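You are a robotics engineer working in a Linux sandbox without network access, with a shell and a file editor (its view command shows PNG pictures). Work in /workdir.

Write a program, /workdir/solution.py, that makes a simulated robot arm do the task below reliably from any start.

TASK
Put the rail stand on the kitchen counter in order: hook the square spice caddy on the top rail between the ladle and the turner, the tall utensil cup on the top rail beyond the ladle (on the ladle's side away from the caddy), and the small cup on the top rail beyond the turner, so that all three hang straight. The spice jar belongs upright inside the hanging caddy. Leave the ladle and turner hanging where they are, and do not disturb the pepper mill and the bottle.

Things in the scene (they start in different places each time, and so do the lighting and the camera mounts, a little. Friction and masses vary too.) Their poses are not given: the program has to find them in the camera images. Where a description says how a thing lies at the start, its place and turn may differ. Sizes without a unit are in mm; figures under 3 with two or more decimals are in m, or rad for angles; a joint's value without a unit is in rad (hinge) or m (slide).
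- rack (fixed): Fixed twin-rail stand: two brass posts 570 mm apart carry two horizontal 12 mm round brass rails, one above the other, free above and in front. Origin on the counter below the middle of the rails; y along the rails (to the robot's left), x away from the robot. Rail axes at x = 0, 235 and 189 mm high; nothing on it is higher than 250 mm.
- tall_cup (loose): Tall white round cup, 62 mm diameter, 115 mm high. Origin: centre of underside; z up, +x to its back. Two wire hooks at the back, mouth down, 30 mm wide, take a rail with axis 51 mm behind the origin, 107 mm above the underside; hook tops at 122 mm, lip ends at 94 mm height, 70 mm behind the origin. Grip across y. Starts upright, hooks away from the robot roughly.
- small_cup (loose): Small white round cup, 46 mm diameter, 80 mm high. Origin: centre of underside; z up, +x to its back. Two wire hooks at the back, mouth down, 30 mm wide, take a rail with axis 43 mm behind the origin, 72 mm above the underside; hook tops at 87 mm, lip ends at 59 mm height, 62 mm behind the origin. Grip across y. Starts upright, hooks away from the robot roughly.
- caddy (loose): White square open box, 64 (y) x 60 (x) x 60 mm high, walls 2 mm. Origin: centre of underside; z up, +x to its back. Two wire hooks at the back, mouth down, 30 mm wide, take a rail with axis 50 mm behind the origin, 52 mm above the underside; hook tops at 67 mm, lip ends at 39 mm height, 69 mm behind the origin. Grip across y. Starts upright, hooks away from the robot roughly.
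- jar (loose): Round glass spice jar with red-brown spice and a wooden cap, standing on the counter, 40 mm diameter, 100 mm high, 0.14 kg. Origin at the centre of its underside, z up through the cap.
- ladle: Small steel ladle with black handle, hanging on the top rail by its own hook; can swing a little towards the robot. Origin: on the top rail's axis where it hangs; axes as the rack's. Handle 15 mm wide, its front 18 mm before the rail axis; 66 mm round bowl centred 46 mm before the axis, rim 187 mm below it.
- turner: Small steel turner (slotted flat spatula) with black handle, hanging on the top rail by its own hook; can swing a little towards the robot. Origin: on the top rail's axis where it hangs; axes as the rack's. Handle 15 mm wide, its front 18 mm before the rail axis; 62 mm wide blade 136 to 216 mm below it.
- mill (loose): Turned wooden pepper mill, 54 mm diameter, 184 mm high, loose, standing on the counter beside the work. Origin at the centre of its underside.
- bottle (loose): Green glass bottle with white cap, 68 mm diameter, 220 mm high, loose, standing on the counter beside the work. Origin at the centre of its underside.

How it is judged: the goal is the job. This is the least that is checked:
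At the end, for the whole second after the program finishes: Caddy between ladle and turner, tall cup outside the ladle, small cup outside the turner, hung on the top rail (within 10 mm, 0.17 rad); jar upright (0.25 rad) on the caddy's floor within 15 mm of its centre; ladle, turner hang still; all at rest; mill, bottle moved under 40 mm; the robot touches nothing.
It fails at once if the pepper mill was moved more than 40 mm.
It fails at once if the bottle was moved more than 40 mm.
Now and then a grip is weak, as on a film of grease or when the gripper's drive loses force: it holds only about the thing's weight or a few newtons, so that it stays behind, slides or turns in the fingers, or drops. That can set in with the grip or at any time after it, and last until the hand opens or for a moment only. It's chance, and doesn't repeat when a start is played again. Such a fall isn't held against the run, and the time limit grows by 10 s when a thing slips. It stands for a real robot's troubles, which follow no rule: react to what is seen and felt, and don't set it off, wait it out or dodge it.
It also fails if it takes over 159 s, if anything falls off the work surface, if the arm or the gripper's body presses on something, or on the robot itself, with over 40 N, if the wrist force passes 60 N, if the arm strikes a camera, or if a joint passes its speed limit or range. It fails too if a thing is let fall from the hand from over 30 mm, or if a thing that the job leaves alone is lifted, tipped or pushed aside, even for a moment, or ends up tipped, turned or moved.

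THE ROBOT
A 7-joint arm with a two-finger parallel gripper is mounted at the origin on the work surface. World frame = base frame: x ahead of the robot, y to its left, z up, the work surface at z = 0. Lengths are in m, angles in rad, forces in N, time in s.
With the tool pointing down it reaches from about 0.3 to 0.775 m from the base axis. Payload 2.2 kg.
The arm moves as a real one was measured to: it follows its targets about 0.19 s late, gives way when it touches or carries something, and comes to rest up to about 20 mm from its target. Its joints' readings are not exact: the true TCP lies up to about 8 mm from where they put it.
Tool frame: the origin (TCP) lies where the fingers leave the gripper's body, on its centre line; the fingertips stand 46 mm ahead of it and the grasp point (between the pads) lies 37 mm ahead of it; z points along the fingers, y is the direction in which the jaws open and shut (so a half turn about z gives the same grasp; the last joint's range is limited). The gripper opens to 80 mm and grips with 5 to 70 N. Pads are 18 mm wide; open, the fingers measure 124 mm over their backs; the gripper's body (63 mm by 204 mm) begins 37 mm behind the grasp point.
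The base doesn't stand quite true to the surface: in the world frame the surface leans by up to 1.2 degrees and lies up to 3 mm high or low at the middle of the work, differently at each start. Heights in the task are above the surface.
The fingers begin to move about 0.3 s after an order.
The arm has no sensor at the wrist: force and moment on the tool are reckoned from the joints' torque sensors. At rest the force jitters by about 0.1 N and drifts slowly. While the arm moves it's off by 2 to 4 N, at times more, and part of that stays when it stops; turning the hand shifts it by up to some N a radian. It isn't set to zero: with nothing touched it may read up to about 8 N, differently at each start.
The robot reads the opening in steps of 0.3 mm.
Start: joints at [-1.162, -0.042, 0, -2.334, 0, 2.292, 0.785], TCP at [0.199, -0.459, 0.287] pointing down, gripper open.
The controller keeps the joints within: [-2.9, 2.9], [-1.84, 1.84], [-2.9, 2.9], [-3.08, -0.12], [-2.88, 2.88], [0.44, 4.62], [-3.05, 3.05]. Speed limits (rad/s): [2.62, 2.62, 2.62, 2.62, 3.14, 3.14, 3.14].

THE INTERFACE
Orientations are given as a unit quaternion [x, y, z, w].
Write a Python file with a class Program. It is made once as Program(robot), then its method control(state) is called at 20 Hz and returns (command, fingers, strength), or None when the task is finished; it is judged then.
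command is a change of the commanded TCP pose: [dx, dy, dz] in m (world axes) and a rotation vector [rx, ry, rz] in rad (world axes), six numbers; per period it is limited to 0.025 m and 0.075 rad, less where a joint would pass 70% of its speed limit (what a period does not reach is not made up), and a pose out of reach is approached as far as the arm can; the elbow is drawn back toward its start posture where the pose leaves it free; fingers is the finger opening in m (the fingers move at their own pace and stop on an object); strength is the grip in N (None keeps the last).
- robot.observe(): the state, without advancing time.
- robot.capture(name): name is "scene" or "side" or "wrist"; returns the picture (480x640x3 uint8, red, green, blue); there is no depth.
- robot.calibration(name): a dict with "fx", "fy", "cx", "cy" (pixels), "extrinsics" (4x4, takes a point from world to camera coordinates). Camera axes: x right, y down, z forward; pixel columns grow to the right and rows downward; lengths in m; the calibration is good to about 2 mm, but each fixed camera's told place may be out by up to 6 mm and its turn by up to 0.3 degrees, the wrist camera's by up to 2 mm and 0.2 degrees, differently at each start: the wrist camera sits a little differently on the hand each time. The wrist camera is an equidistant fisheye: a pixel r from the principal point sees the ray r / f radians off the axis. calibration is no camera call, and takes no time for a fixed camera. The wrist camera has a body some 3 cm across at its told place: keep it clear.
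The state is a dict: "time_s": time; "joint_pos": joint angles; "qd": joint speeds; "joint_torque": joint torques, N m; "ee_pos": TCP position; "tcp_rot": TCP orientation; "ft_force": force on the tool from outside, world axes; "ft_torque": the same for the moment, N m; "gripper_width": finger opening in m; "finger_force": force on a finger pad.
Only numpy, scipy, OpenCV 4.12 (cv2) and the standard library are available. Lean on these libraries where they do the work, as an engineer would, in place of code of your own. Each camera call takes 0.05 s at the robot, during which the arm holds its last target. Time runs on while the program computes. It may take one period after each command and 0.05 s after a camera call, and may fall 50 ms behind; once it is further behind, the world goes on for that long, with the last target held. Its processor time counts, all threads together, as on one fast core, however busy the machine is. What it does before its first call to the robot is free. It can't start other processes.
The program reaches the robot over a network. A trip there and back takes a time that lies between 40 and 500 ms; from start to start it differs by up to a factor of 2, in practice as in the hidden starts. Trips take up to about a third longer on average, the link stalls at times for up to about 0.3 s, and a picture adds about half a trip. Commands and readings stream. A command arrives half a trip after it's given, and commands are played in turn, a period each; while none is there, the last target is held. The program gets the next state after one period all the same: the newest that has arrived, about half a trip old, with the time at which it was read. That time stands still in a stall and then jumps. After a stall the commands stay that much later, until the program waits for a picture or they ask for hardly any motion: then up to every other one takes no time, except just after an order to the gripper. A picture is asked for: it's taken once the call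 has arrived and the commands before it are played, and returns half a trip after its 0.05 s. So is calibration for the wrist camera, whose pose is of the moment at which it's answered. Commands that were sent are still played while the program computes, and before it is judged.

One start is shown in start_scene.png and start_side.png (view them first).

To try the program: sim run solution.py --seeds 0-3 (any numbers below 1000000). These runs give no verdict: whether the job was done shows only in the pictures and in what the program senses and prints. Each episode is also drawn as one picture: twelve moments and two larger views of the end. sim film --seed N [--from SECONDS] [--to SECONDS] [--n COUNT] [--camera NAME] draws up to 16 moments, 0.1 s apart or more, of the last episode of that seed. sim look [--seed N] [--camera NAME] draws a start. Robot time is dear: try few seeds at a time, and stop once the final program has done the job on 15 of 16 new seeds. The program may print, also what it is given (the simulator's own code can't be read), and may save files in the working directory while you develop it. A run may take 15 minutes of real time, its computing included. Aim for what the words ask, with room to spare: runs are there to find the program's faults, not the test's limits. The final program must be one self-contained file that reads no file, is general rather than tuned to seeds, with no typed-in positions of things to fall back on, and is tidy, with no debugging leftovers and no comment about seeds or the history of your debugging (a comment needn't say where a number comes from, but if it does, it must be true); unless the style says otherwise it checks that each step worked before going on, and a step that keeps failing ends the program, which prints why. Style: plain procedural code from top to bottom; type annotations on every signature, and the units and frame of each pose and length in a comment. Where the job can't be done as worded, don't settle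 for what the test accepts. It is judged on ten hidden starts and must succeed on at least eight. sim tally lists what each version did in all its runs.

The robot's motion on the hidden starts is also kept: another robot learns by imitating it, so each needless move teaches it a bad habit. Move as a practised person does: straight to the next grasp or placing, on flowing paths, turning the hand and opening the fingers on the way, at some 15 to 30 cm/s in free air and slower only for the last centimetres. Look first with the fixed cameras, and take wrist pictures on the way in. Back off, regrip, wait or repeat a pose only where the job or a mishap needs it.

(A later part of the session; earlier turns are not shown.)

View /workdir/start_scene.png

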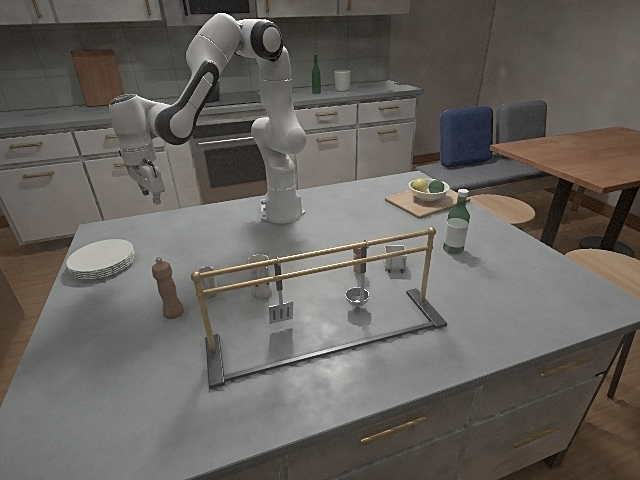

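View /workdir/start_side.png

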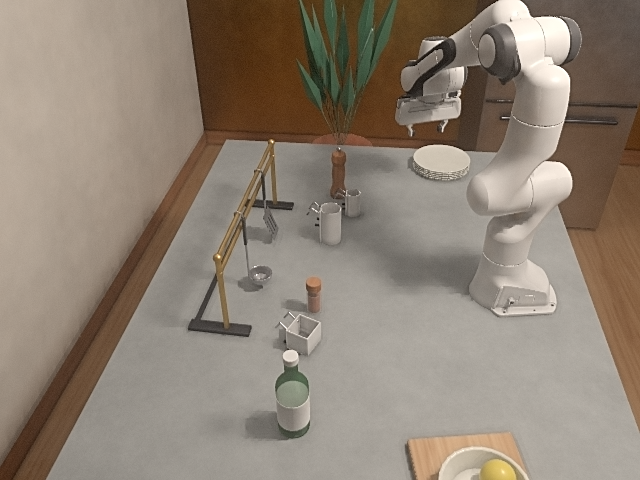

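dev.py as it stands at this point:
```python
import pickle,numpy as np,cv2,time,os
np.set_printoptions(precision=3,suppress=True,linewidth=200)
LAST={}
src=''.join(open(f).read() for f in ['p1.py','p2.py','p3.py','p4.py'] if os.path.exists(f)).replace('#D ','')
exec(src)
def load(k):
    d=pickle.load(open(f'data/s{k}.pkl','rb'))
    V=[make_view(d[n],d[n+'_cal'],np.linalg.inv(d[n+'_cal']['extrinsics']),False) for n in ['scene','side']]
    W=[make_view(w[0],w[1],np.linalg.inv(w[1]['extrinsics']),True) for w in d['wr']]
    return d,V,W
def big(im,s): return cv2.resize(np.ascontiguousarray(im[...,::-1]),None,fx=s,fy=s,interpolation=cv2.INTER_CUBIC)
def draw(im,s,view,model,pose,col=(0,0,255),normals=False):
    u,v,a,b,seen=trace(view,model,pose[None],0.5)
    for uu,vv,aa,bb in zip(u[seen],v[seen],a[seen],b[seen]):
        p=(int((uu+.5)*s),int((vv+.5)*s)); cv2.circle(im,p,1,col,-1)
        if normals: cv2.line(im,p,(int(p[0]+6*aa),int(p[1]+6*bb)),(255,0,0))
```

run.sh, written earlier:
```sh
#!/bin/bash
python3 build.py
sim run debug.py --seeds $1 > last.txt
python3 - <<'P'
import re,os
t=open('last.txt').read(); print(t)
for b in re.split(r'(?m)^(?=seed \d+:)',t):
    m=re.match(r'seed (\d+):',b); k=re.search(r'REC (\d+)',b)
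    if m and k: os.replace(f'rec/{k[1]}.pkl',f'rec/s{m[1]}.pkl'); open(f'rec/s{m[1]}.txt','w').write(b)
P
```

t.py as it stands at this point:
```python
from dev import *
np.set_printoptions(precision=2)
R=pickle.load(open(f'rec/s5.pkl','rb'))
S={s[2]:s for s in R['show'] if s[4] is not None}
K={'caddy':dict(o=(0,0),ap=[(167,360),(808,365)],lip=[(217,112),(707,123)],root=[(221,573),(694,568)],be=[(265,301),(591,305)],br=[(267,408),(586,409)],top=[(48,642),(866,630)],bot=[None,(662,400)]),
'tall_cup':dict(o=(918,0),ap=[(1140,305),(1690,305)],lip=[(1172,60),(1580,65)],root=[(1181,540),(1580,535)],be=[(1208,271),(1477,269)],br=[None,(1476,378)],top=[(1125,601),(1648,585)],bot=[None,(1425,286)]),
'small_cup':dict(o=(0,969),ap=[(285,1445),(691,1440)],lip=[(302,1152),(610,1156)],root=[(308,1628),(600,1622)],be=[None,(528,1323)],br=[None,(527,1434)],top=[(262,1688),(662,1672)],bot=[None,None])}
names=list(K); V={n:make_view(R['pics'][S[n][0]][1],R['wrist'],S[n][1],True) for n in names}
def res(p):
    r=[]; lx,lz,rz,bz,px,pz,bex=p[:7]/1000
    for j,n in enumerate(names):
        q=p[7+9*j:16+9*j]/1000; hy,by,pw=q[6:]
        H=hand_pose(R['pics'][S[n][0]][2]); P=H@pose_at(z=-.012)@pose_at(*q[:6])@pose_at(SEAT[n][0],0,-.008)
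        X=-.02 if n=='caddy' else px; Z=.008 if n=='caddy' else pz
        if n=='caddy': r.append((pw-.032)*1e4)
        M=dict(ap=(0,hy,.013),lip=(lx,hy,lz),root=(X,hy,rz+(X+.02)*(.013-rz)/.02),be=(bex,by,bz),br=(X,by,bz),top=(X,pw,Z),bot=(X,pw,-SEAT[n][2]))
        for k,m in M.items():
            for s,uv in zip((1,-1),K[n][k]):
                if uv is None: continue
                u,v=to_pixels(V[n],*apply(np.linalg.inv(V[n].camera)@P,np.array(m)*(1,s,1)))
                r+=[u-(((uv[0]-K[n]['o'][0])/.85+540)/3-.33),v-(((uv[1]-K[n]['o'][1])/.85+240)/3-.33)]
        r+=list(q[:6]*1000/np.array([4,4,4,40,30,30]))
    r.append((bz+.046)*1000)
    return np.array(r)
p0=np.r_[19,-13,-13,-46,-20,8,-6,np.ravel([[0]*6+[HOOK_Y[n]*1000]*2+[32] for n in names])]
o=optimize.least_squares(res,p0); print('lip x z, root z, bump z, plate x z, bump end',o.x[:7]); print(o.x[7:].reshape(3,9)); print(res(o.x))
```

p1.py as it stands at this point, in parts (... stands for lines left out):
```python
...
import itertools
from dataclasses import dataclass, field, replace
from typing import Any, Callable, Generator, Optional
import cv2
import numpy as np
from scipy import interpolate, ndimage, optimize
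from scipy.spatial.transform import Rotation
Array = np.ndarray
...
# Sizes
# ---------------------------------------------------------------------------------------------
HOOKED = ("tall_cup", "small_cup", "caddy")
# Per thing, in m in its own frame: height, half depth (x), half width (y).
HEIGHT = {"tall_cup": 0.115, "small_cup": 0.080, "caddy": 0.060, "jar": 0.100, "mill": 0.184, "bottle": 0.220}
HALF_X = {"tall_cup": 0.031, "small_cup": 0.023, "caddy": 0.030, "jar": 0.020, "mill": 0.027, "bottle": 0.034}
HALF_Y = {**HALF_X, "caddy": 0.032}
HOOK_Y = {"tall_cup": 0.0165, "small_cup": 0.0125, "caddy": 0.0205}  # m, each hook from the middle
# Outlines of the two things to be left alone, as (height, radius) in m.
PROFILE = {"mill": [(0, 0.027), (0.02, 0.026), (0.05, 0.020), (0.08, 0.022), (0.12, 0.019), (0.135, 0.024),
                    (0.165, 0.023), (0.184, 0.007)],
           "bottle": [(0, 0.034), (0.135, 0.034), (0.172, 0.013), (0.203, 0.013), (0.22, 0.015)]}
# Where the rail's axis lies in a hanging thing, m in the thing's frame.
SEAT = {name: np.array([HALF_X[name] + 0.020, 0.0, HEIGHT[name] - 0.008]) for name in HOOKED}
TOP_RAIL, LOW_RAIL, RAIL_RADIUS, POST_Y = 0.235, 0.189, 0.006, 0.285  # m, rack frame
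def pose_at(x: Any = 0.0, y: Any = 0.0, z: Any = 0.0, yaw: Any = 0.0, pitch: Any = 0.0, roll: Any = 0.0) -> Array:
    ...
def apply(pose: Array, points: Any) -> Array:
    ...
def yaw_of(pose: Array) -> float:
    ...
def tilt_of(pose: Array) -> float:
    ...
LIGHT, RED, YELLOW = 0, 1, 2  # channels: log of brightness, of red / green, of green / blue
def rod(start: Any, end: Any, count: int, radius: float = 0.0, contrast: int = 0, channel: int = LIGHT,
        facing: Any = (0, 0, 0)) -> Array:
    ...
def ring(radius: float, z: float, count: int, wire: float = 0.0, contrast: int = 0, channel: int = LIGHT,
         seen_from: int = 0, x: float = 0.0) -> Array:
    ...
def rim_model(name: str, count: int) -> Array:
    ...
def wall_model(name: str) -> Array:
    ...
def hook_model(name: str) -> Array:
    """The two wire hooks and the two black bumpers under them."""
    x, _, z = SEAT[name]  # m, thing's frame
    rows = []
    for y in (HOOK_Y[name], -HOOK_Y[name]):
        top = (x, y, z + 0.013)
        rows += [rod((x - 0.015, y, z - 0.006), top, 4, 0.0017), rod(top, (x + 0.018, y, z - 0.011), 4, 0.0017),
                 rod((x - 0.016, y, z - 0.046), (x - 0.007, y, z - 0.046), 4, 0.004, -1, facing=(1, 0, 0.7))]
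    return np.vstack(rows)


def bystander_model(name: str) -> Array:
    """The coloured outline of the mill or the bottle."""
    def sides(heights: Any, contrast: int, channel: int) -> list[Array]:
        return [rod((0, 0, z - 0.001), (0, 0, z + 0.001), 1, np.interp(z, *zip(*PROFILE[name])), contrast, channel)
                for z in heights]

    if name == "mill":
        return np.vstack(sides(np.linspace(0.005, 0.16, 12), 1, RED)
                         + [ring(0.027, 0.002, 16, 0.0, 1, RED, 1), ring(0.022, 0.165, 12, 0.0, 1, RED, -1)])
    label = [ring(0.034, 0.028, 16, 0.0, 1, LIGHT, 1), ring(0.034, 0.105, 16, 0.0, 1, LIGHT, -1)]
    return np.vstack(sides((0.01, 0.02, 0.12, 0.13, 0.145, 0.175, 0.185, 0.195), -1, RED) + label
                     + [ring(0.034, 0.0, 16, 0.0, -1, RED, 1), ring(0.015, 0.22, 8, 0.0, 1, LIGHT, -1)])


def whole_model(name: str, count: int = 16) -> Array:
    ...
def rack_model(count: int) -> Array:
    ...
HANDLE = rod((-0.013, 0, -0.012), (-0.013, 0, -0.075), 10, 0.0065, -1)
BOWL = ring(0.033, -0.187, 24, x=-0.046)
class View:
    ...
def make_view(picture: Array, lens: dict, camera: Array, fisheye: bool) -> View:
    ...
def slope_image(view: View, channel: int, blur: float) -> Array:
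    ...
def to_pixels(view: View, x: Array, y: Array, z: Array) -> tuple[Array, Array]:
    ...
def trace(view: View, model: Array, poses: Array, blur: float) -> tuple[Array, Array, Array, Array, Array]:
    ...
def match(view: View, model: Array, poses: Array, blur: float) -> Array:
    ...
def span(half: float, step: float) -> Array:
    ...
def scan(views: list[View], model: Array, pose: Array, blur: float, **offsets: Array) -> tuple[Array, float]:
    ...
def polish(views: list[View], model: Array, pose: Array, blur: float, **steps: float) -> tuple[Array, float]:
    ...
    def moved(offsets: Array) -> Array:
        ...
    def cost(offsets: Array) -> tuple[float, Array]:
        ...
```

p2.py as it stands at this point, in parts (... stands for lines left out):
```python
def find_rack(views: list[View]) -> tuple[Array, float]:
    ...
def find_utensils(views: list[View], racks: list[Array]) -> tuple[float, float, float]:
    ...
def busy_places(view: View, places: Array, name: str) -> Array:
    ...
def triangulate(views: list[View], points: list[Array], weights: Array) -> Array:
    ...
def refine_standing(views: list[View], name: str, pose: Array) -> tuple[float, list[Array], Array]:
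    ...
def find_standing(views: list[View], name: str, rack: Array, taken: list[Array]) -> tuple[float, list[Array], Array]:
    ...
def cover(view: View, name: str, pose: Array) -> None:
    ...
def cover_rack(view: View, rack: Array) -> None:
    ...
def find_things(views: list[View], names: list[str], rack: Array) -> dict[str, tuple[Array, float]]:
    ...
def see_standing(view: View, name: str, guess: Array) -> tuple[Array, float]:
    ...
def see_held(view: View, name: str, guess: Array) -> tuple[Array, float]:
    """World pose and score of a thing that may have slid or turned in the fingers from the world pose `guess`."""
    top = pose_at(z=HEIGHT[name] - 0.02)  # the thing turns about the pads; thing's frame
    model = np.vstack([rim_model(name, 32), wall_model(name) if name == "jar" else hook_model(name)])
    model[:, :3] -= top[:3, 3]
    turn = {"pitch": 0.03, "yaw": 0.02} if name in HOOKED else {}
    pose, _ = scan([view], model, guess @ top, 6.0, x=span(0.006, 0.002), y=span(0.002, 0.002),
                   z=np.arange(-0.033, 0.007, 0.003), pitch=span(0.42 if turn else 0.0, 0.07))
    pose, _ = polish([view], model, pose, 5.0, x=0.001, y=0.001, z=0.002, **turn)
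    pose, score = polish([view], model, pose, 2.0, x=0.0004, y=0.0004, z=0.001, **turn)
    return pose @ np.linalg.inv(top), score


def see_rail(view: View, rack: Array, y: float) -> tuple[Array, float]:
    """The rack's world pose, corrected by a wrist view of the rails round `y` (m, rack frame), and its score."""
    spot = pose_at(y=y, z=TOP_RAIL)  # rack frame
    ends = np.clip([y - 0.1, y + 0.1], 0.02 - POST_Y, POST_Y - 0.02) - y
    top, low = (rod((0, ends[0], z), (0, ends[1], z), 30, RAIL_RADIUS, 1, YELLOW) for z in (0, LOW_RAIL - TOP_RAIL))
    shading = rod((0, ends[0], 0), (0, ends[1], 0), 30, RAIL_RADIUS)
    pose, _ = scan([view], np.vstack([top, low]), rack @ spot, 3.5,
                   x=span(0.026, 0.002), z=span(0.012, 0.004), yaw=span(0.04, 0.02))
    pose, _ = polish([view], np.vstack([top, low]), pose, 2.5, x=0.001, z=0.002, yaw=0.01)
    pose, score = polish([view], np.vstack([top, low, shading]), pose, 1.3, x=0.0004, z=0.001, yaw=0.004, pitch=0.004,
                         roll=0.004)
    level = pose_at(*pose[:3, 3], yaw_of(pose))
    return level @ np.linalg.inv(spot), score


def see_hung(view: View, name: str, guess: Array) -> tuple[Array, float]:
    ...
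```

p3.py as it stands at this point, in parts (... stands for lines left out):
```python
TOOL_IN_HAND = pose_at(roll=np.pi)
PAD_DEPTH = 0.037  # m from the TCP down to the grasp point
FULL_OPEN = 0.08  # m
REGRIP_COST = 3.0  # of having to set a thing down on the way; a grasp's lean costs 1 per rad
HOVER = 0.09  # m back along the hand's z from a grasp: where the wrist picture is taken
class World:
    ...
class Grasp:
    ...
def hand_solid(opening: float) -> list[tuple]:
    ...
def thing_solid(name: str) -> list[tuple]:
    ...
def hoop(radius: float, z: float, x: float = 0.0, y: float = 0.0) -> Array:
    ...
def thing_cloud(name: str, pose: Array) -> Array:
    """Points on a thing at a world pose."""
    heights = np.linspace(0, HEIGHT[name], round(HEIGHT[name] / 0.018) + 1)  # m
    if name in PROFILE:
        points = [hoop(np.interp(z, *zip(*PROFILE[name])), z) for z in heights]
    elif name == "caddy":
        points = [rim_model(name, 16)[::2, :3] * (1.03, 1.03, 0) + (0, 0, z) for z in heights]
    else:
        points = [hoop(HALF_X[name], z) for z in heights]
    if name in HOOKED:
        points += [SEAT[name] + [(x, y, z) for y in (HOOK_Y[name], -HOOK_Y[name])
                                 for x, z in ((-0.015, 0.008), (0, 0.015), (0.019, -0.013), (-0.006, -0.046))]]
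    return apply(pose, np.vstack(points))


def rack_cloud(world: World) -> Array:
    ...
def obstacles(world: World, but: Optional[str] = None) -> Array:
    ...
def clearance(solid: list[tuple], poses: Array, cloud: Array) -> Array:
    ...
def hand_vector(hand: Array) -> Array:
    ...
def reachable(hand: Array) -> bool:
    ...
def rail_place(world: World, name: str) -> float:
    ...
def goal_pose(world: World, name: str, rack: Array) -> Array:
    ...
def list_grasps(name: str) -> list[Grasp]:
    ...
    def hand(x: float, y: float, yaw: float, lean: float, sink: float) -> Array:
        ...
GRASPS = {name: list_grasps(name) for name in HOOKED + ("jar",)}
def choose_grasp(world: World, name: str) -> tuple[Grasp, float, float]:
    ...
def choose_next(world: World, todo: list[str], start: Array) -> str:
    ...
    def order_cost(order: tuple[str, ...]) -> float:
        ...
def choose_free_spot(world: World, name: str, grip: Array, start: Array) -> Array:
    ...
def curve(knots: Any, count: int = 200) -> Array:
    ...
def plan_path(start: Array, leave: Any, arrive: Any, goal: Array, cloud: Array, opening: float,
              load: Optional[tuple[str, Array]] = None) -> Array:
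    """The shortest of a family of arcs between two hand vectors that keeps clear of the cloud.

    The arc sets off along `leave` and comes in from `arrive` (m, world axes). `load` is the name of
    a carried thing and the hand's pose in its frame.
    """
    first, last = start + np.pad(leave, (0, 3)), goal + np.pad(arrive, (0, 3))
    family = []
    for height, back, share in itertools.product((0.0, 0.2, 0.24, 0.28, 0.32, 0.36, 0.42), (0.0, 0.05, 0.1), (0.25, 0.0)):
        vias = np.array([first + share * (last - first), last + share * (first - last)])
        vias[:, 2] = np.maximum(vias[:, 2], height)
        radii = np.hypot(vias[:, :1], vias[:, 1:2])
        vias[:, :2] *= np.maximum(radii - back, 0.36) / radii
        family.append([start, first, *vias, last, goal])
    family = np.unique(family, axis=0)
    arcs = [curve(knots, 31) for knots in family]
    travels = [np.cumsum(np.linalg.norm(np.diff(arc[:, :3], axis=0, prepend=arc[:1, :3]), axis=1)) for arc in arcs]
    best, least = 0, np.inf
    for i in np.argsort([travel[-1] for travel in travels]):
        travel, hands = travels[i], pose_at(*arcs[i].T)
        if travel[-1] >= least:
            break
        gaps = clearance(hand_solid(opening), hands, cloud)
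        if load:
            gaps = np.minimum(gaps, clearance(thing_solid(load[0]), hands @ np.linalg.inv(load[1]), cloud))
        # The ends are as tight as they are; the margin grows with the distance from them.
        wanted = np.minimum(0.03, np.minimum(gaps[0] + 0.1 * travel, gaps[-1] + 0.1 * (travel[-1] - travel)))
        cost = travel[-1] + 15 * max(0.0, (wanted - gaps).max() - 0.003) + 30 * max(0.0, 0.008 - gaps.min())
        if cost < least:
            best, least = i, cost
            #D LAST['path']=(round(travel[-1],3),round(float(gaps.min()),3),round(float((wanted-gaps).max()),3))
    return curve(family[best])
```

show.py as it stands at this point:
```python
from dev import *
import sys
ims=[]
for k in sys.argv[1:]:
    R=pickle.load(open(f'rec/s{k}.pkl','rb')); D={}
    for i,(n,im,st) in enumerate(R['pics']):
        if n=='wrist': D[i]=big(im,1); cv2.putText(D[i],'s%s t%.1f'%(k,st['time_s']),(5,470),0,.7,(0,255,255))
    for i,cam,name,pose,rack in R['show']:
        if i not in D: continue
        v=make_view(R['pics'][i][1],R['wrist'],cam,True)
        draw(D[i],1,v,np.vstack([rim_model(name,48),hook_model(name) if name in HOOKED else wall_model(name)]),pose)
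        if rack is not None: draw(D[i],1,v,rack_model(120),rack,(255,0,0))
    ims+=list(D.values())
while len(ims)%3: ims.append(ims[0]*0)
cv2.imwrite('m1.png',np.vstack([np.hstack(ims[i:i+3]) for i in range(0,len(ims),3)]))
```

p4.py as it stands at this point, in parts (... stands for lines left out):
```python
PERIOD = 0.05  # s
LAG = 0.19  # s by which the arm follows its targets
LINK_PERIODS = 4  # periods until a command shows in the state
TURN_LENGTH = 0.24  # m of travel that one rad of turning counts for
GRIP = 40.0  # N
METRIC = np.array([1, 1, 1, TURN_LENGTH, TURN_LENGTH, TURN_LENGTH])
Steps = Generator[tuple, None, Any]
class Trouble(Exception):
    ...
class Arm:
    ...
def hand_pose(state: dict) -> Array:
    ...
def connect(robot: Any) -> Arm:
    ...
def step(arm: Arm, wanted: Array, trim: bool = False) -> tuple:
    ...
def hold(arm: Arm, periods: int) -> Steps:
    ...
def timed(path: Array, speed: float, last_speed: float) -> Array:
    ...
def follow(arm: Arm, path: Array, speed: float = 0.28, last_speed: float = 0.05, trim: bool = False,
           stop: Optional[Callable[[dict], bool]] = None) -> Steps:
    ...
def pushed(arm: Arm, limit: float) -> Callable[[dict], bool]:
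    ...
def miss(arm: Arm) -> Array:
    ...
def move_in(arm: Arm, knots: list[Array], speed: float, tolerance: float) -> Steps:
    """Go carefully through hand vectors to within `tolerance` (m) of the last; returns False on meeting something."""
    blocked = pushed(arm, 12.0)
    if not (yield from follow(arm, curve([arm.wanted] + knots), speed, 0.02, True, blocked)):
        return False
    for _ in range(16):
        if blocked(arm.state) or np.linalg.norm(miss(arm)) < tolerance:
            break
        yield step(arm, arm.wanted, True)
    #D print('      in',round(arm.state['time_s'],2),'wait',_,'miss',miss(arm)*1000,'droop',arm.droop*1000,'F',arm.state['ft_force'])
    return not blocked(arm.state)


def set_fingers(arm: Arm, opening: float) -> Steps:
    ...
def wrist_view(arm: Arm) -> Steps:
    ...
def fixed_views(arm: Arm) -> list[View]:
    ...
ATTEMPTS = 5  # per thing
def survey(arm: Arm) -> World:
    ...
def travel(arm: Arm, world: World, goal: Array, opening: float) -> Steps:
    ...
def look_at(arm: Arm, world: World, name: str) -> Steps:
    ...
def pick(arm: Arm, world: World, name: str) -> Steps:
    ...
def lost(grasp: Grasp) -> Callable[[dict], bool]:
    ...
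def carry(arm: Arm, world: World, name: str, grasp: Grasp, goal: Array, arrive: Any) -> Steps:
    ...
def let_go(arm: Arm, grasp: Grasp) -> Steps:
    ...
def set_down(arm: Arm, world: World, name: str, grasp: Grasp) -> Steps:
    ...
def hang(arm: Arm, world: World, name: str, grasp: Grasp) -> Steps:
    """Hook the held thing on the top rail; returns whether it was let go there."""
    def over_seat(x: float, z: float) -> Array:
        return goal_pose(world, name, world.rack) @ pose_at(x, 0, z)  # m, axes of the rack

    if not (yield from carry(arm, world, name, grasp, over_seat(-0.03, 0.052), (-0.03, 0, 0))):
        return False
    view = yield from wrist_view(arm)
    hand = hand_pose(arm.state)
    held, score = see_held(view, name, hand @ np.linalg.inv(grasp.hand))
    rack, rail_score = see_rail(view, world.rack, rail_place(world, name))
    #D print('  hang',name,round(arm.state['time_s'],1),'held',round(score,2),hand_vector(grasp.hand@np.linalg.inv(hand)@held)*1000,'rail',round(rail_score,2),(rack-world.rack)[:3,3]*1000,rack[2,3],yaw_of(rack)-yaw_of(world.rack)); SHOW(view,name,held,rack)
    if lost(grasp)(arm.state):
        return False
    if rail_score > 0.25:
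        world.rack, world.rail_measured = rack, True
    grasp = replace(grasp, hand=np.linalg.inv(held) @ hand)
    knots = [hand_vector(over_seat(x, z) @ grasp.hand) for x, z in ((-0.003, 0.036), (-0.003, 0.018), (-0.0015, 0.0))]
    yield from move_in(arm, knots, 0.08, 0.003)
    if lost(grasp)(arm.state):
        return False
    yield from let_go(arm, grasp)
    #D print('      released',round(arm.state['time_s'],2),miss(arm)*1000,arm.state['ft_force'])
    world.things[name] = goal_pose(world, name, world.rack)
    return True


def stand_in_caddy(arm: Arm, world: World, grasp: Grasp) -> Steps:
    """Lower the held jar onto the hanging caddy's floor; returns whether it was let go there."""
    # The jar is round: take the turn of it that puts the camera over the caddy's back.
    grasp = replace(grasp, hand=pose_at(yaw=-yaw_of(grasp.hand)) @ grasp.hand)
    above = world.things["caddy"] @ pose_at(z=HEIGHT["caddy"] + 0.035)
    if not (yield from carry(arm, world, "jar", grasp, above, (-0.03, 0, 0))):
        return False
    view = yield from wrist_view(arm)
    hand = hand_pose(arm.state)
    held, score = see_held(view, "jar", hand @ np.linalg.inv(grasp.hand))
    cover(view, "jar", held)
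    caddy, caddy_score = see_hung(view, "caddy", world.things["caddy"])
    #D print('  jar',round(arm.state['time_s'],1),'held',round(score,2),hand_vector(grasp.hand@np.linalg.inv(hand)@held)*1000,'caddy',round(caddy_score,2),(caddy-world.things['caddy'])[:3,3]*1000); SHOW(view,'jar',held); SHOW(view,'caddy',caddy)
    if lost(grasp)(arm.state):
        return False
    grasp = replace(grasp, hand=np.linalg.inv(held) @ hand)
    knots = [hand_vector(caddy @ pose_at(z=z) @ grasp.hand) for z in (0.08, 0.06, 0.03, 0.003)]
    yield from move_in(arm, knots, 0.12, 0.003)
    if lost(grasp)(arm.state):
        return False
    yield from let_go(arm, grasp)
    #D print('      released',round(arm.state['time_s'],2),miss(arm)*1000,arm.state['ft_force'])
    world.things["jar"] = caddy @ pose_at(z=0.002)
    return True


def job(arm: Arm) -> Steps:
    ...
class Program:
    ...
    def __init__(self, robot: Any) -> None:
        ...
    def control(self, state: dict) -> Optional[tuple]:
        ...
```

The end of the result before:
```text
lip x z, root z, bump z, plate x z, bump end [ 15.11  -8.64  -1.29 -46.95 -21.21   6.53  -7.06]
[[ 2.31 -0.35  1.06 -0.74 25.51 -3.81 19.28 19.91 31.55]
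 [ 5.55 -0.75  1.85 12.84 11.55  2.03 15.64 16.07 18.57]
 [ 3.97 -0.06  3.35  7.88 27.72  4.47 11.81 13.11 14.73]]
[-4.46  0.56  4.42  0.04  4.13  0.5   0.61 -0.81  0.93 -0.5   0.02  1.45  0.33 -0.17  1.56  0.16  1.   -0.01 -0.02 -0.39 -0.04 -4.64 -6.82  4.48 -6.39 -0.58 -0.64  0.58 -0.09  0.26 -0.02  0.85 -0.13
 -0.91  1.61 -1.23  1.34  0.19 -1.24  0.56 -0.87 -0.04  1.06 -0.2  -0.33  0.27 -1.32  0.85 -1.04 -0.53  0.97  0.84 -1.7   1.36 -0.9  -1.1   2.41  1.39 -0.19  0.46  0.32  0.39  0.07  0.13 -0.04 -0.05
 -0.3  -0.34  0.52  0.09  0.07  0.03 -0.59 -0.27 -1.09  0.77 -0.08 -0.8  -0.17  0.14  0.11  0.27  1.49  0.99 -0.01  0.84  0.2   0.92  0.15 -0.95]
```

```bash
cd /workdir; sed -i 's/lx,lz,rz,bz,px,pz,bex=p\[:7\]\/1000/lx,lz,rz,bz,px,pz,bex=p[:7]\/1000; ax,az=p[-2:]\/1000/; s/ap=(0,hy,.013)/ap=(ax,hy,az)/; s/for n in names\])\]/for n in names]),0,13]/; s/o.x\[7:\]/o.x[7:-2]/; s/print(res(o.x))/print(res(o.x),o.x[-2:])/; s/\*1e4)/*1e5)/' t.py; python3 t.py
cat > t2.py <<'E'
from dev import *
res=pickle.load(open('res.pkl','rb'));ims=[]
for k,n,i in [(3,'tall_cup',0),(2,'caddy',2),(3,'caddy',2),(1,'small_cup',0),(2,'small_cup',0),(5,'tall_cup',1)]:
    d,V,W=load(k); w=W[i]; p,s=see_standing(w,n,res[k][3][n]); print(k,n,s,p[2,3])
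    # resample on the plane of the hook nearest the camera
    c=apply(np.linalg.inv(p),w.camera[:3,3]); y=np.sign(c[1])*HOOK_Y[n]
    x,z=np.meshgrid(np.arange(-300,300)/1e4,np.arange(250,-550,-1)/1e4)
    P=apply(p,SEAT[n]+np.stack([x,x*0+y,z],-1)); u,v=to_pixels(w,*np.moveaxis(apply(np.linalg.inv(w.camera),P),-1,0))
    im=cv2.remap(d['wr'][i][0][...,::-1].copy(),u.astype('f4'),v.astype('f4'),cv2.INTER_CUBIC)
    for a in range(-30,31,10):
        for b in range(-50,21,10): cv2.circle(im,(300+a*10,250-b*10),2,(0,0,255),-1)
    cv2.circle(im,(300,250),60,(0,255,0));ims.append(im)
cv2.imwrite('m1.png',np.vstack([np.hstack(ims[:3]),np.hstack(ims[3:])]))
E
python3 t2.py
```

View /workdir/m1.png

```text
lip x z, root z, bump z, plate x z, bump end [ 17.41 -11.69  -3.84 -47.18 -20.07   4.58  -6.11]
[[ -0.38  -0.73  -1.93  -1.8   -7.15  -1.4   20.39  20.28  32.  ]
 [  2.81  -1.08   0.39  10.94 -13.17   8.14  16.24  16.2   19.42]
 [  0.87  -0.41   2.     9.54  -6.04   2.36  12.2   12.82  15.4 ]]
[ 0.01  0.04  0.15  0.33  0.24 -0.12 -0.42 -0.59  0.15 -0.37 -0.25 -0.31  0.12  0.12  0.12  0.8  -0.31  0.42  0.42 -0.25  0.43  0.16 -0.15  0.42 -0.13 -0.65 -0.35 -0.1  -0.18 -0.48 -0.04 -0.24 -0.05
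 -0.49  0.21 -0.44  0.16  0.16 -0.59  0.23  0.08 -0.22  1.74 -0.49  0.18  0.11 -0.25  0.88  0.09 -0.78  0.88  0.61 -1.29  0.76 -0.76 -0.26 -0.42  0.7  -0.27  0.1   0.27 -0.44  0.27 -0.02 -0.17  0.24
 -0.58 -0.26  0.7   0.06  0.05  0.41 -0.27 -0.35 -0.82  0.83  0.46 -0.88 -0.88 -0.09  0.07  0.01  1.45  0.22 -0.1   0.5   0.24 -0.2   0.08 -1.18] [ 2.67 11.37]
      hooks 0.48
3 tall_cup 0.48799121379852295 -0.0013759250073402383
      hooks 0.5
2 caddy 0.8830169041951498 0.002025234200575672
      hooks 0.17
3 caddy 0.5063799023628235 0.004730383183264223
      hooks 0.46
1 small_cup 0.8315536181131998 -0.002568253652427422
      hooks 0.42
2 small_cup 0.7451513608296713 -0.003364395718501741
      hooks 0.37
5 tall_cup 0.8207693099975586 0.001366661498696398
```

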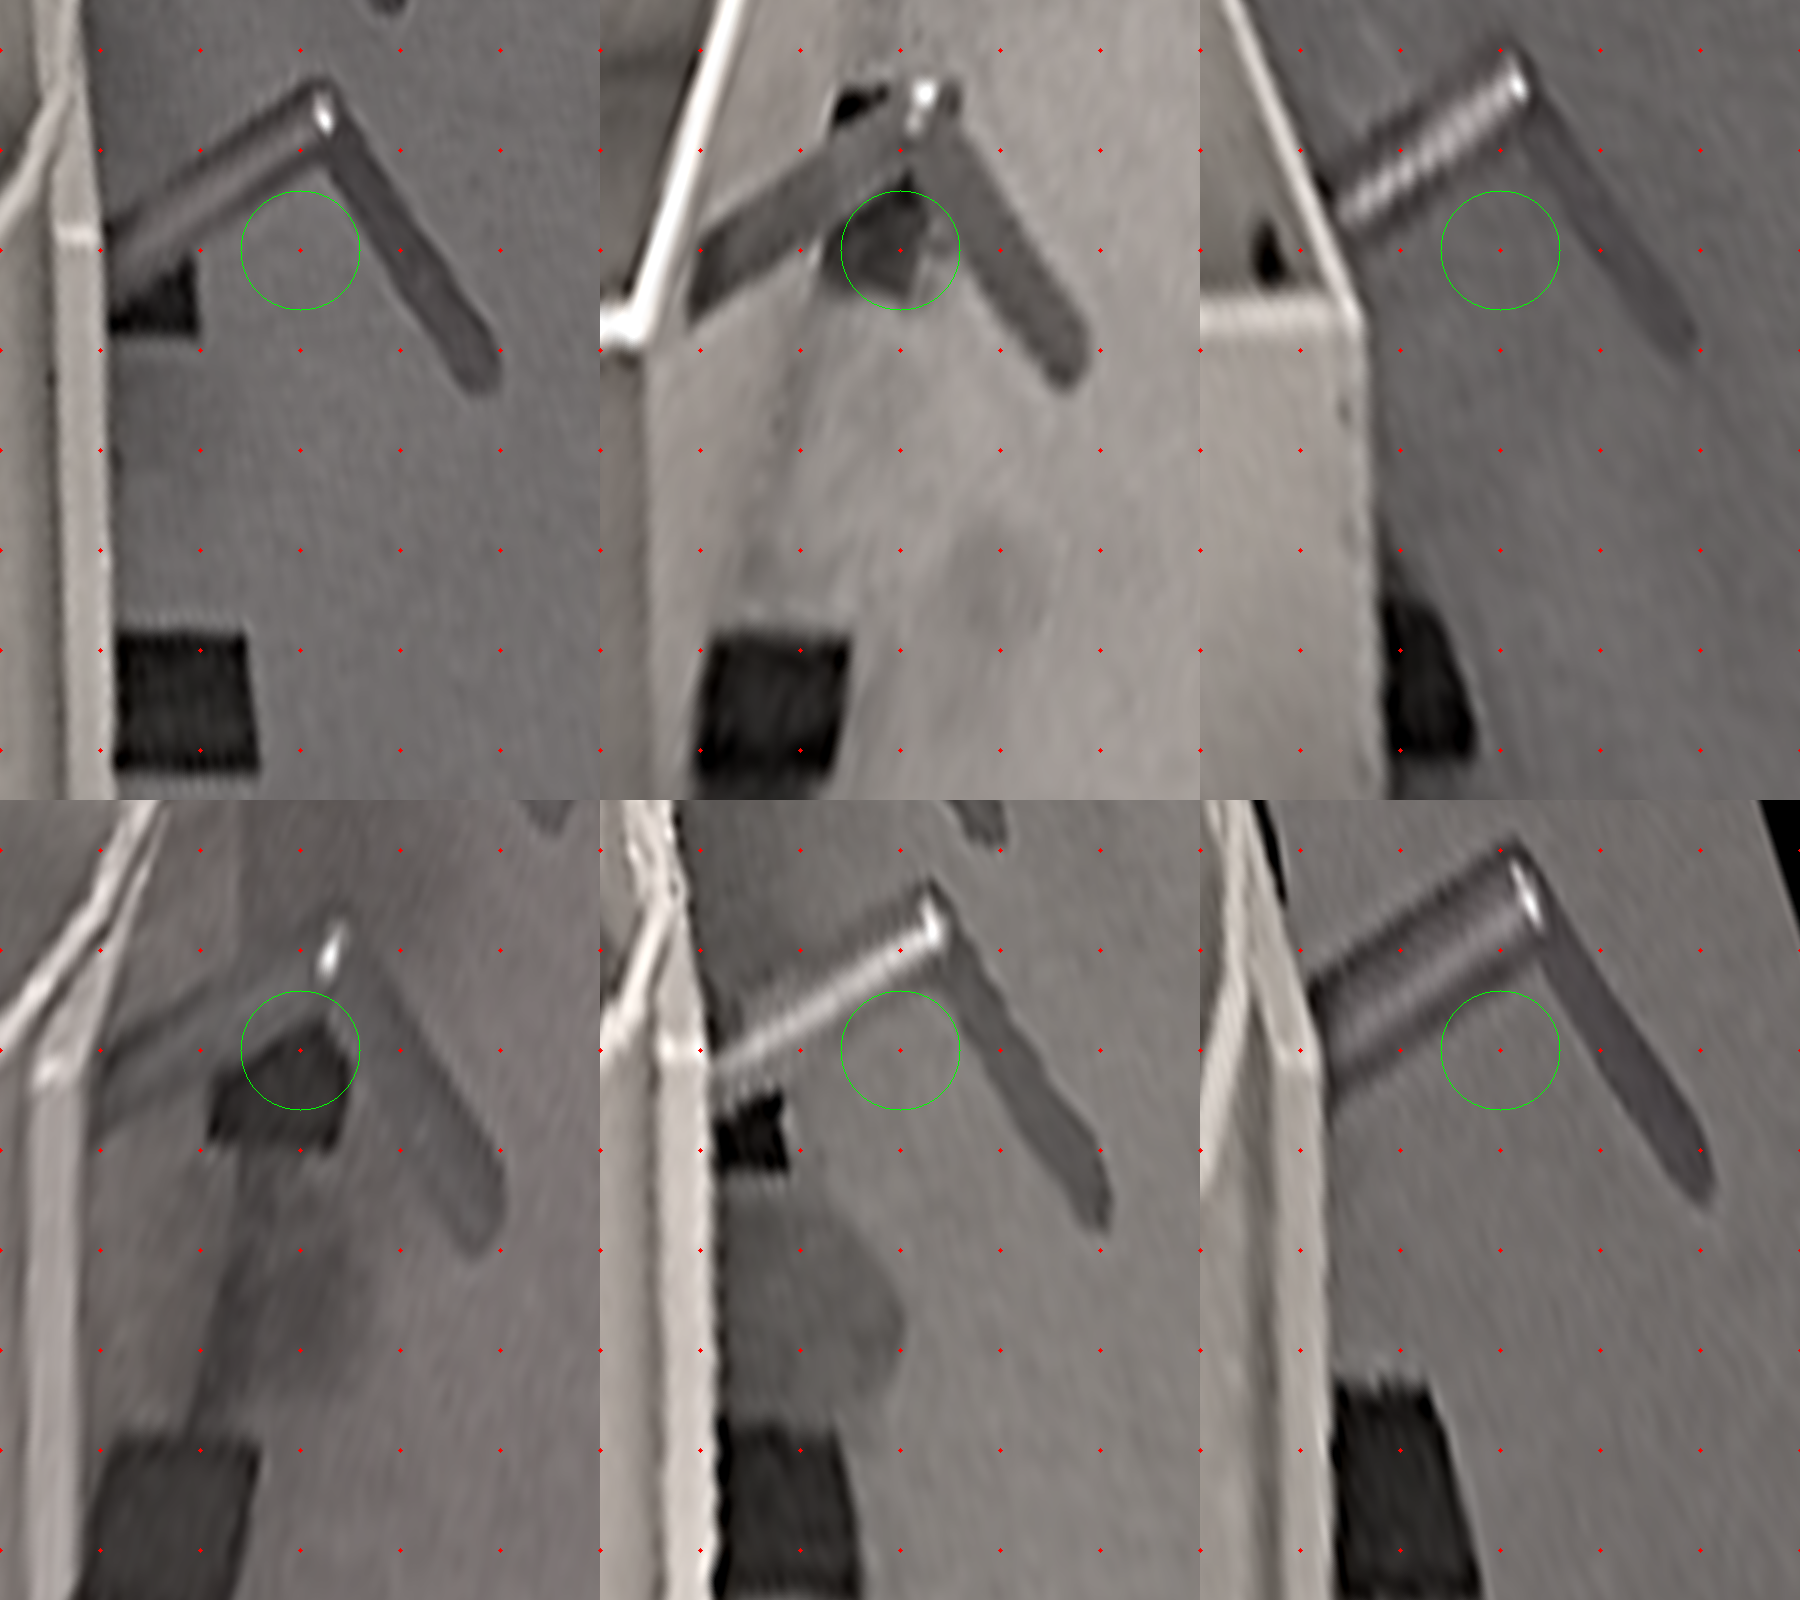

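```bash
cd /workdir; python3 - <<'E'
s=open('p1.py').read()
def rep(a,b):
    global s
    assert a in s,a
    s=s.replace(a,b)
rep('{"tall_cup": 0.0165, "small_cup": 0.0125, "caddy": 0.0205}  # m, each hook from the middle','{"tall_cup": 0.0162, "small_cup": 0.0124, "caddy": 0.0203}  # m, each hook from the middle\nBACK_Y = {"tall_cup": 0.0194, "small_cup": 0.0154, "caddy": 0.032}  # m, half width of the flat back')
a=s.index('        top = (x, y, z + 0.013)');b=s.index('def bystander_model')
s=s[:a]+'''        top = (x + 0.0025, y, z + 0.0118)
        rows += [rod((x - 0.018, y, z - 0.0022), top, 4, 0.002), rod(top, (x + 0.0174, y, z - 0.0113), 4, 0.002),
                 rod((x - 0.018, y, z - 0.0467), (x - 0.007, y, z - 0.0467), 4, 0.004, -1, facing=(1, 0, 0.7))]
    return np.vstack(rows)


def held_model(name: str) -> Array:
    """What the wrist camera sees of a thing in the fingers, where its top lies in the hand's shadow."""
    a, h = HALF_X[name], HEIGHT[name]  # m
    if name == "jar":
        cap = [rod((0, 0, h - 0.018), (0, 0, h), 5, a, contrast, channel) for contrast, channel in ((1, RED), (0, LIGHT))]
        return np.vstack(cap + [ring(a, h, 32, seen_from=1), ring(a, h - 0.02, 24, 0.0, -1, LIGHT, 1),
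                                rod((0, 0, 0.005), (0, 0, 0.06), 5, 0.017, 1, RED), ring(0.017, 0.004, 32, 0.0, 1, RED, 1)])
    x, _, z = SEAT[name]
    b, top = BACK_Y[name], h if name == "caddy" else h - 0.003
    back = [(a, b, top), (a, -b, top), (a, -b, 0), (a, b, 0)]
    ends = [rod((x - 0.013, y - 0.003, z - 0.0467), (x - 0.013, y + 0.003, z - 0.0467), 4, 0.0076, -1)
            for y in (HOOK_Y[name], -HOOK_Y[name])]
    return np.vstack([hook_model(name)] + ends + [rod(back[i - 1], back[i], 6) for i in range(4)])


'''+s[b:]
open('p1.py','w').write(s)
s=open('p2.py').read()
a=s.index('    model = np.vstack([rim_model(name, 32), wall_model(name) if name == "jar"');b=s.index('def see_rail')
s=s[:a]+'''    model = held_model(name)
    model[:, :3] -= top[:3, 3]
    turn = {"pitch": 0.02, "yaw": 0.02} if name in HOOKED else {}
    firm, _ = scan([view], model, guess @ top, 4.0, x=span(0.004, 0.001), y=span(0.002, 0.001), z=span(0.003, 0.003),
                   yaw=span(0.2 if turn else 0.0, 0.05))
    slipped, _ = scan([view], model, firm, 6.0, x=span(0.008, 0.002), z=np.arange(-0.036, 0.005, 0.004),
                      pitch=span(0.5 if turn else 0.0, 0.05))
    fits = []
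    for pose in (firm, slipped):
        pose, _ = polish([view], model, pose, 4.0, x=0.001, y=0.001, z=0.002, **turn)
        fits.append(polish([view], model, pose, 2.0, x=0.0004, y=0.0004, z=0.001, **turn))
    #D print('      held scores',[round(f[1],2) for f in fits])
    pose, score = fits[int(fits[1][1] > fits[0][1] + 0.05)]
    return pose @ np.linalg.inv(top), score


'''+s[b:]
open('p2.py','w').write(s)
s=open('p3.py').read()
rep("((-0.015, 0.008), (0, 0.015)","((-0.015, 0.003), (0, 0.015)")
open('p3.py','w').write(s)
s=open('show.py').read()
rep("np.vstack([rim_model(name,48),hook_model(name) if name in HOOKED else wall_model(name)])","held_model(name) if rack is not None or (name=='jar' and pose[2,3]>.1) else np.vstack([rim_model(name,48),hook_model(name) if name in HOOKED else wall_model(name)])")
open('show.py','w').write(s)
E
cat > t.py <<'E'
from dev import *
np.set_printoptions(precision=1)
R=pickle.load(open(f'rec/s5.pkl','rb'));ims=[]
for i,cam,n,pose,rack in R['show']:
    if pose[2,3]<.1 or (n=='caddy' and rack is None): continue
    v=make_view(R['pics'][i][1],R['wrist'],cam,True);H=hand_pose(R['pics'][i][2])
    g=H@np.linalg.inv(GRASPS[n][0].hand if n!='jar' else [g for g in GRASPS[n] if abs(hand_vector(g.hand)[4]+.25)<.01][0].hand)
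    p,s=see_held(v,n,g); D=np.linalg.inv(g@pose_at(z=HEIGHT[n]))@p@pose_at(z=HEIGHT[n])
    print(n,s,D[:3,3]*1000,Rotation.from_matrix(D[:3,:3]).as_euler('ZYX')*1000)
    im=big(R['pics'][i][1],2);draw(im,2,v,held_model(n),p);draw(im,2,v,held_model(n),g,(255,0,0));ims.append(im[150:900,340:1100])
cv2.imwrite('m1.png',np.vstack([np.hstack(ims[:2]),np.hstack(ims[2:])]))
E
python3 t.py
```

View /workdir/m1.png

```text
      held scores [0.73, 0.73]
caddy 0.732245618646795 [-0.6 -0.6 -2.6] [-9.2 -5.  -0. ]
      held scores [0.72, 0.72]
tall_cup 0.7237543626265093 [ 2.9 -0.2 -0.1] [ -4.8 -12.3   0. ]
      held scores [0.5, 0.5]
jar 0.4986775815486908 [-4.1 -0.4 -2.5] [ 0.  0. -0.]
      held scores [0.61, 0.61]
small_cup 0.6124480420892889 [2.  0.1 2.6] [-3.3  7.8 -0. ]
```

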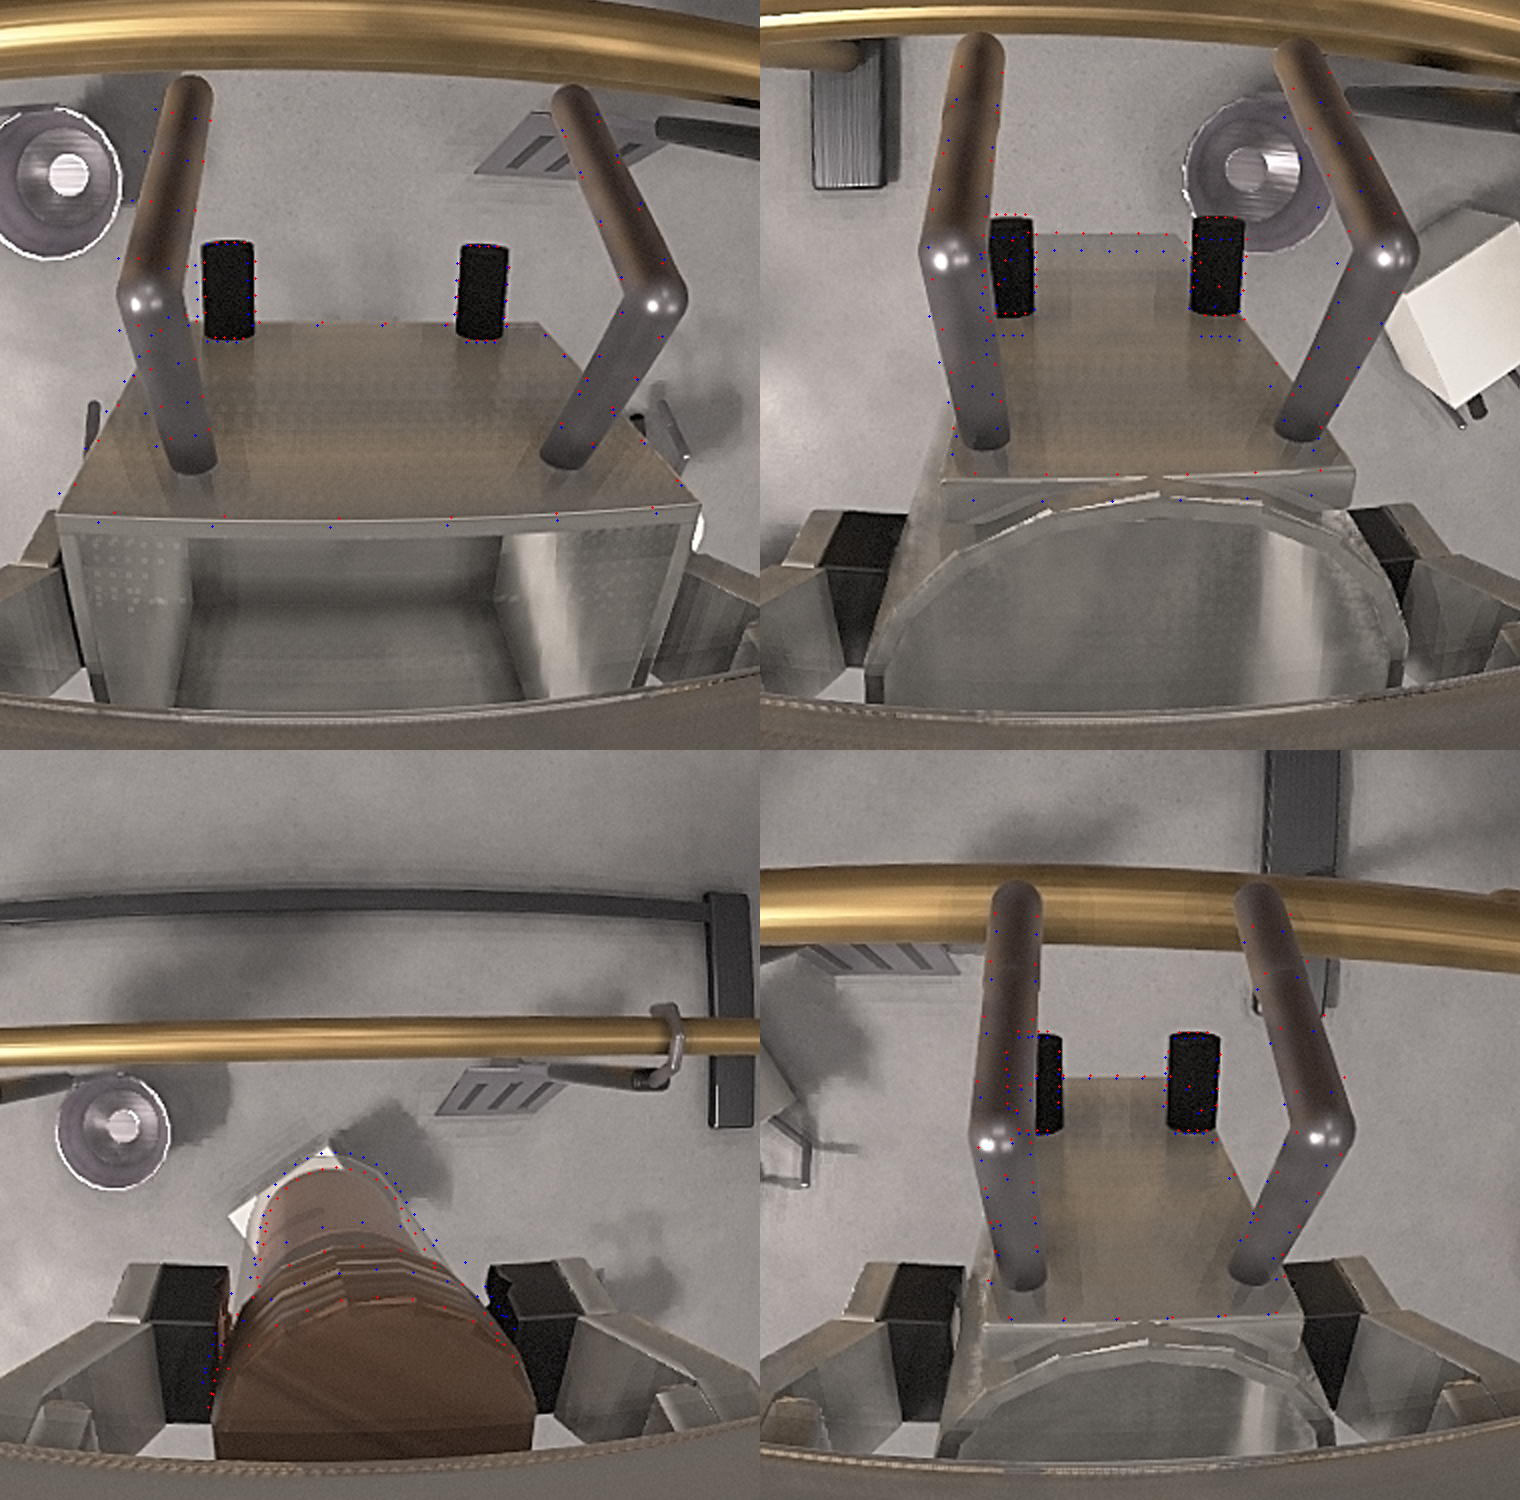

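```bash
cd /workdir; python3 - <<'E'
s=open('p4.py').read()
s=s.replace("hand_vector(grasp.hand@np.linalg.inv(hand)@held)*1000","DIFF(name,hand@np.linalg.inv(grasp.hand),held)")
s=s.replace("    #D print('      in',","    #D print('      in',")
open('p4.py','w').write(s)
open('tail.py','a').write('''
def DIFF(n,g,p):
    D=np.linalg.inv(g@pose_at(z=HEIGHT[n]))@p@pose_at(z=HEIGHT[n])
    return np.r_[D[:3,3],Rotation.from_matrix(D[:3,:3]).as_euler('ZYX')[:2]].round(4)*1000
''')
s=open('p3.py').read()
s=s.replace("LAST['path']=(round(travel[-1],3),round(float(gaps.min()),3),round(float((wanted-gaps).max()),3))","LAST['path']=np.array([travel[-1],gaps.min(),(wanted-gaps).max()]).round(3)*1000")
open('p3.py','w').write(s)
E
./run.sh 0-2; python3 show.py 1
```

```text
seed 0: ran (33.26 s, 2.07 s of it while the program computed)
  peaks (forces smoothed over 0.04 s; joint_speed as a share of its limit): {'wrist_N': 3.79, 'joint_speed': 0.31}
  printed:
          travel [586.  50. -20.]
          hooks 0.64
      look tall_cup 5.8 0.72 [ 11.63 -12.92   0.04] [0.52 0.02 0.  ] -0.12 -0.06
          grasp [0.   0.   0.13 0.   0.   0.  ] 0.062 True 0.035
          in 7.0 wait 0 miss [-3.27 -0.33  1.96] droop [-4.22 -0.71 -0.72  1.49  5.55  7.34] F [-7.31 -0.07 -5.38]
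          gripped 7.75 0.06223800000000001 39.998604389838874 [ 0.37  0.06 -0.16]
          carry [388.  34.  -4.]
          held scores [0.7, 0.7]
      hang tall_cup 10.3 held 0.7 [-0.3  1.3  1.6 -3.9 -0.8] rail 0.61 [-7.1   0.66  1.56] 0.005001360259041049 0.01618487519127415
          in 12.03 wait 10 miss [1.37 1.77 1.72] droop [ -2.48   2.38  -5.21 -15.02   7.54 -18.3 ] F [-3.41 -0.43 -6.58]
          released 12.68 [ 0.78 -1.02  1.92] [-6.09  1.06 -4.25]
          travel [324.   8.   2.]
          hooks 0.62
      look small_cup 15.2 0.83 [-2.48 -1.17 -1.68] [ 0.53 -0.1   0.  ] 0.3 0.38
          grasp [0.   0.   0.09 0.   0.   0.  ] 0.046 True 0.04
          in 17.11 wait 15 miss [-0.83 -0.03  4.49] droop [ -4.23   1.77  -0.89 -20.16  -3.32  15.  ] F [-7.1  -3.36 -3.41]
          gripped 18.02 0.04579300000000001 39.99853170476854 [-0.15 -0.23  1.85]
          carry [355.  34.  -4.]
          held scores [0.66, 0.66]
      hang small_cup 20.5 held 0.66 [ 3.6 -0.1  5.1 13.8 12. ] rail 0.46 [10.46 -0.82  8.18] 0.013186294223457573 0.011848306876777834
          in 22.01 wait 4 miss [ 0.68 -2.58  1.12] droop [-3.59 -1.02 -4.72 10.89 -0.59 15.79] F [-5.81  0.19 -3.67]
          released 22.7 [ 0.76 -0.38  1.3 ] [-5.93  0.25 -4.75]
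          travel [343.   7.   0.]
          hooks 0.57
      look caddy 25.5 0.97 [-0.19  8.26  0.51] [0.4  0.22 0.01] -1.01 -0.97
          grasp [0.   0.   0.07 0.   0.   0.  ] 0.064 True 0.05
          in 27.15 wait 8 miss [-3.44 -1.49 -1.27] droop [ -3.33  -2.23   1.79   3.8   -0.09 -10.26] F [ 1.29  2.72 -5.12]
          gripped 28.11 0.06375600000000001 39.8519092798233 [-1.03  0.17 -0.21]
          carry [455.  34.  -4.]
    stopped: lost
    REC 1652480
seed 1: ran (12.67 s, 2.2 s of it while the program computed)
  peaks (forces smoothed over 0.04 s; joint_speed as a share of its limit): {'wrist_N': 3.21, 'joint_speed': 0.24}
  printed:
          travel [577.  50. -20.]
          hooks 0.52
      look caddy 6.0 0.93 [10.3  -0.47  8.21] [0.51 0.01 0.  ] -0.08 -0.18
          grasp [0.   0.   0.07 0.   0.   0.  ] 0.064 True 0.026
          in 7.28 wait 0 miss [-3.42 -0.67  1.76] droop [-4.02 -0.91 -1.06  6.57  6.14  5.57] F [ 1.31  1.54 -0.81]
          gripped 8.02 0.06375600000000001 39.991246461868286 [ 0.26 -0.65  0.35]
          carry [263.  26.   2.]
    stopped: lost
    REC 1869541
seed 2: ran (31.6 s, 2.26 s of it while the program computed)
  peaks (forces smoothed over 0.04 s; joint_speed as a share of its limit): {'wrist_N': 4.07, 'joint_speed': 0.34}
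  printed:
          travel [267.  50. -20.]
          hooks 0.56
      look small_cup 4.4 0.78 [-12.41 -20.09  -1.5 ] [ 0.39 -0.35 -0.01] -0.72 -0.66
          grasp [0.   0.   0.09 0.   0.   0.  ] 0.046 True 0.05
          in 5.65 wait 1 miss [-1.51  2.97  1.8 ] droop [-3.22  2.42 -1.88 -2.76  4.11  8.93] F [ 0.15  0.31 -3.02]
          gripped 6.48 0.04579300000000001 39.99129861826077 [0.84 0.62 1.39]
          carry [566.  34.  -4.]
          held scores [0.6, 0.62]
      hang small_cup 9.8 held 0.6 [-0.9 -1.   0.9 28.8  4.3] rail 0.5 [10.52 -0.8   2.93] 0.0018656988616631842 0.010731000416016032
          in 11.29 wait 4 miss [ 0.11 -2.12  1.97] droop [-3.23 -1.09 -5.37 12.48 -1.3  12.86] F [ 0.71  1.39 -1.93]
          released 11.99 [ 0.48 -1.34  1.35] [ 0.48  0.5  -1.58]
          travel [303.   5.   0.]
          hooks 0.59
      look caddy 14.2 0.7 [ 8.89 12.15  4.96] [0.53 0.23 0.  ] 0.09 0.11
          grasp [0.   0.   0.07 0.   0.   0.  ] 0.064 True 0.027
          in 15.49 wait 1 miss [-2.11 -1.31  2.15] droop [-4.42 -2.15 -3.67  5.12  7.46  9.62] F [-0.51  2.62 -0.46]
          gripped 16.2 0.06375600000000001 39.911168217659 [0.7  0.19 2.89]
          carry [524.  26.   3.]
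          held scores [0.68, 0.68]
      hang caddy 19.4 held 0.68 [ -2.4  -0.4   0.8  -8.6 -18.4] rail 0.67 [-4.3   0.29 -3.99] -0.0021291835100273326 0.00020116500256360526
          in 21.46 wait 15 miss [1.07 0.66 4.  ] droop [ -1.74   1.45  -3.6  -14.18   4.26 -20.08] F [-1.13  2.48 -3.3 ]
          released 22.06 [ 1.11 -0.16  3.65] [ 0.63 -0.4  -4.64]
          travel [402.   7.   3.]
      look jar 24.7 0.66 [ 4.31 12.98 -0.86] [ 0.47  0.15 -0.  ] 0.0 0.0
          grasp [0.   0.   0.11 0.   0.   0.  ] 0.04 True 0.05
          in 26.2 wait 6 miss [-3.08 -2.32  0.58] droop [-4.03 -1.86 -1.07  6.78 10.2   4.15] F [-0.52 -0.77 -2.94]
          gripped 27.16 0.038456000000000004 39.980105236172676 [ 0.09 -0.39  2.13]
          carry [483.  27.   3.]
          held scores [0.59, 0.59]
    Traceback (most recent call last):
      File "/workdir/debug.py", line 1131, in control
        try: c=Inner.control(s,st)
               ~~~~~~~~~~~~~^^^^^^
      File "/workdir/debug.py", line 1111, in control
        return next(self.steps, None)
      File "/workdir/debug.py", line 1090, in job
        if not (yield from stand_in_caddy(arm, world, grasp) if name == "jar" else hang(arm, world, name, grasp)):
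                ^^^^^^^^^^^^^^^^^^^^^^^^^^^^^^^^^^^^^^^^^^^^^^^^^^^^^^^^^^^^^^^^^^^^^^^^^^^^^^^^^^^^^^^^^^^^^^^^
      File "/workdir/debug.py", line 1061, in stand_in_caddy
        print('  jar',round(arm.state['time_s'],1),'held',round(score,2),DIFF(name,hand@np.linalg.inv(grasp.hand),held),'caddy',round(caddy_score,2),(caddy-world.things['caddy'])[:3,3]*1000); SHOW(view,'jar',held); SHOW(view,'caddy',caddy)
                                                                              ^^^^
    NameError: name 'name' is not defined
    
    REC 1481030
seed 0 drawn, picture: /workdir/pics/film_30_0.png
seed 1 drawn, picture: /workdir/pics/film_30_1.png
seed 2 drawn, picture: /workdir/pics/film_30_2.png
3 run
```

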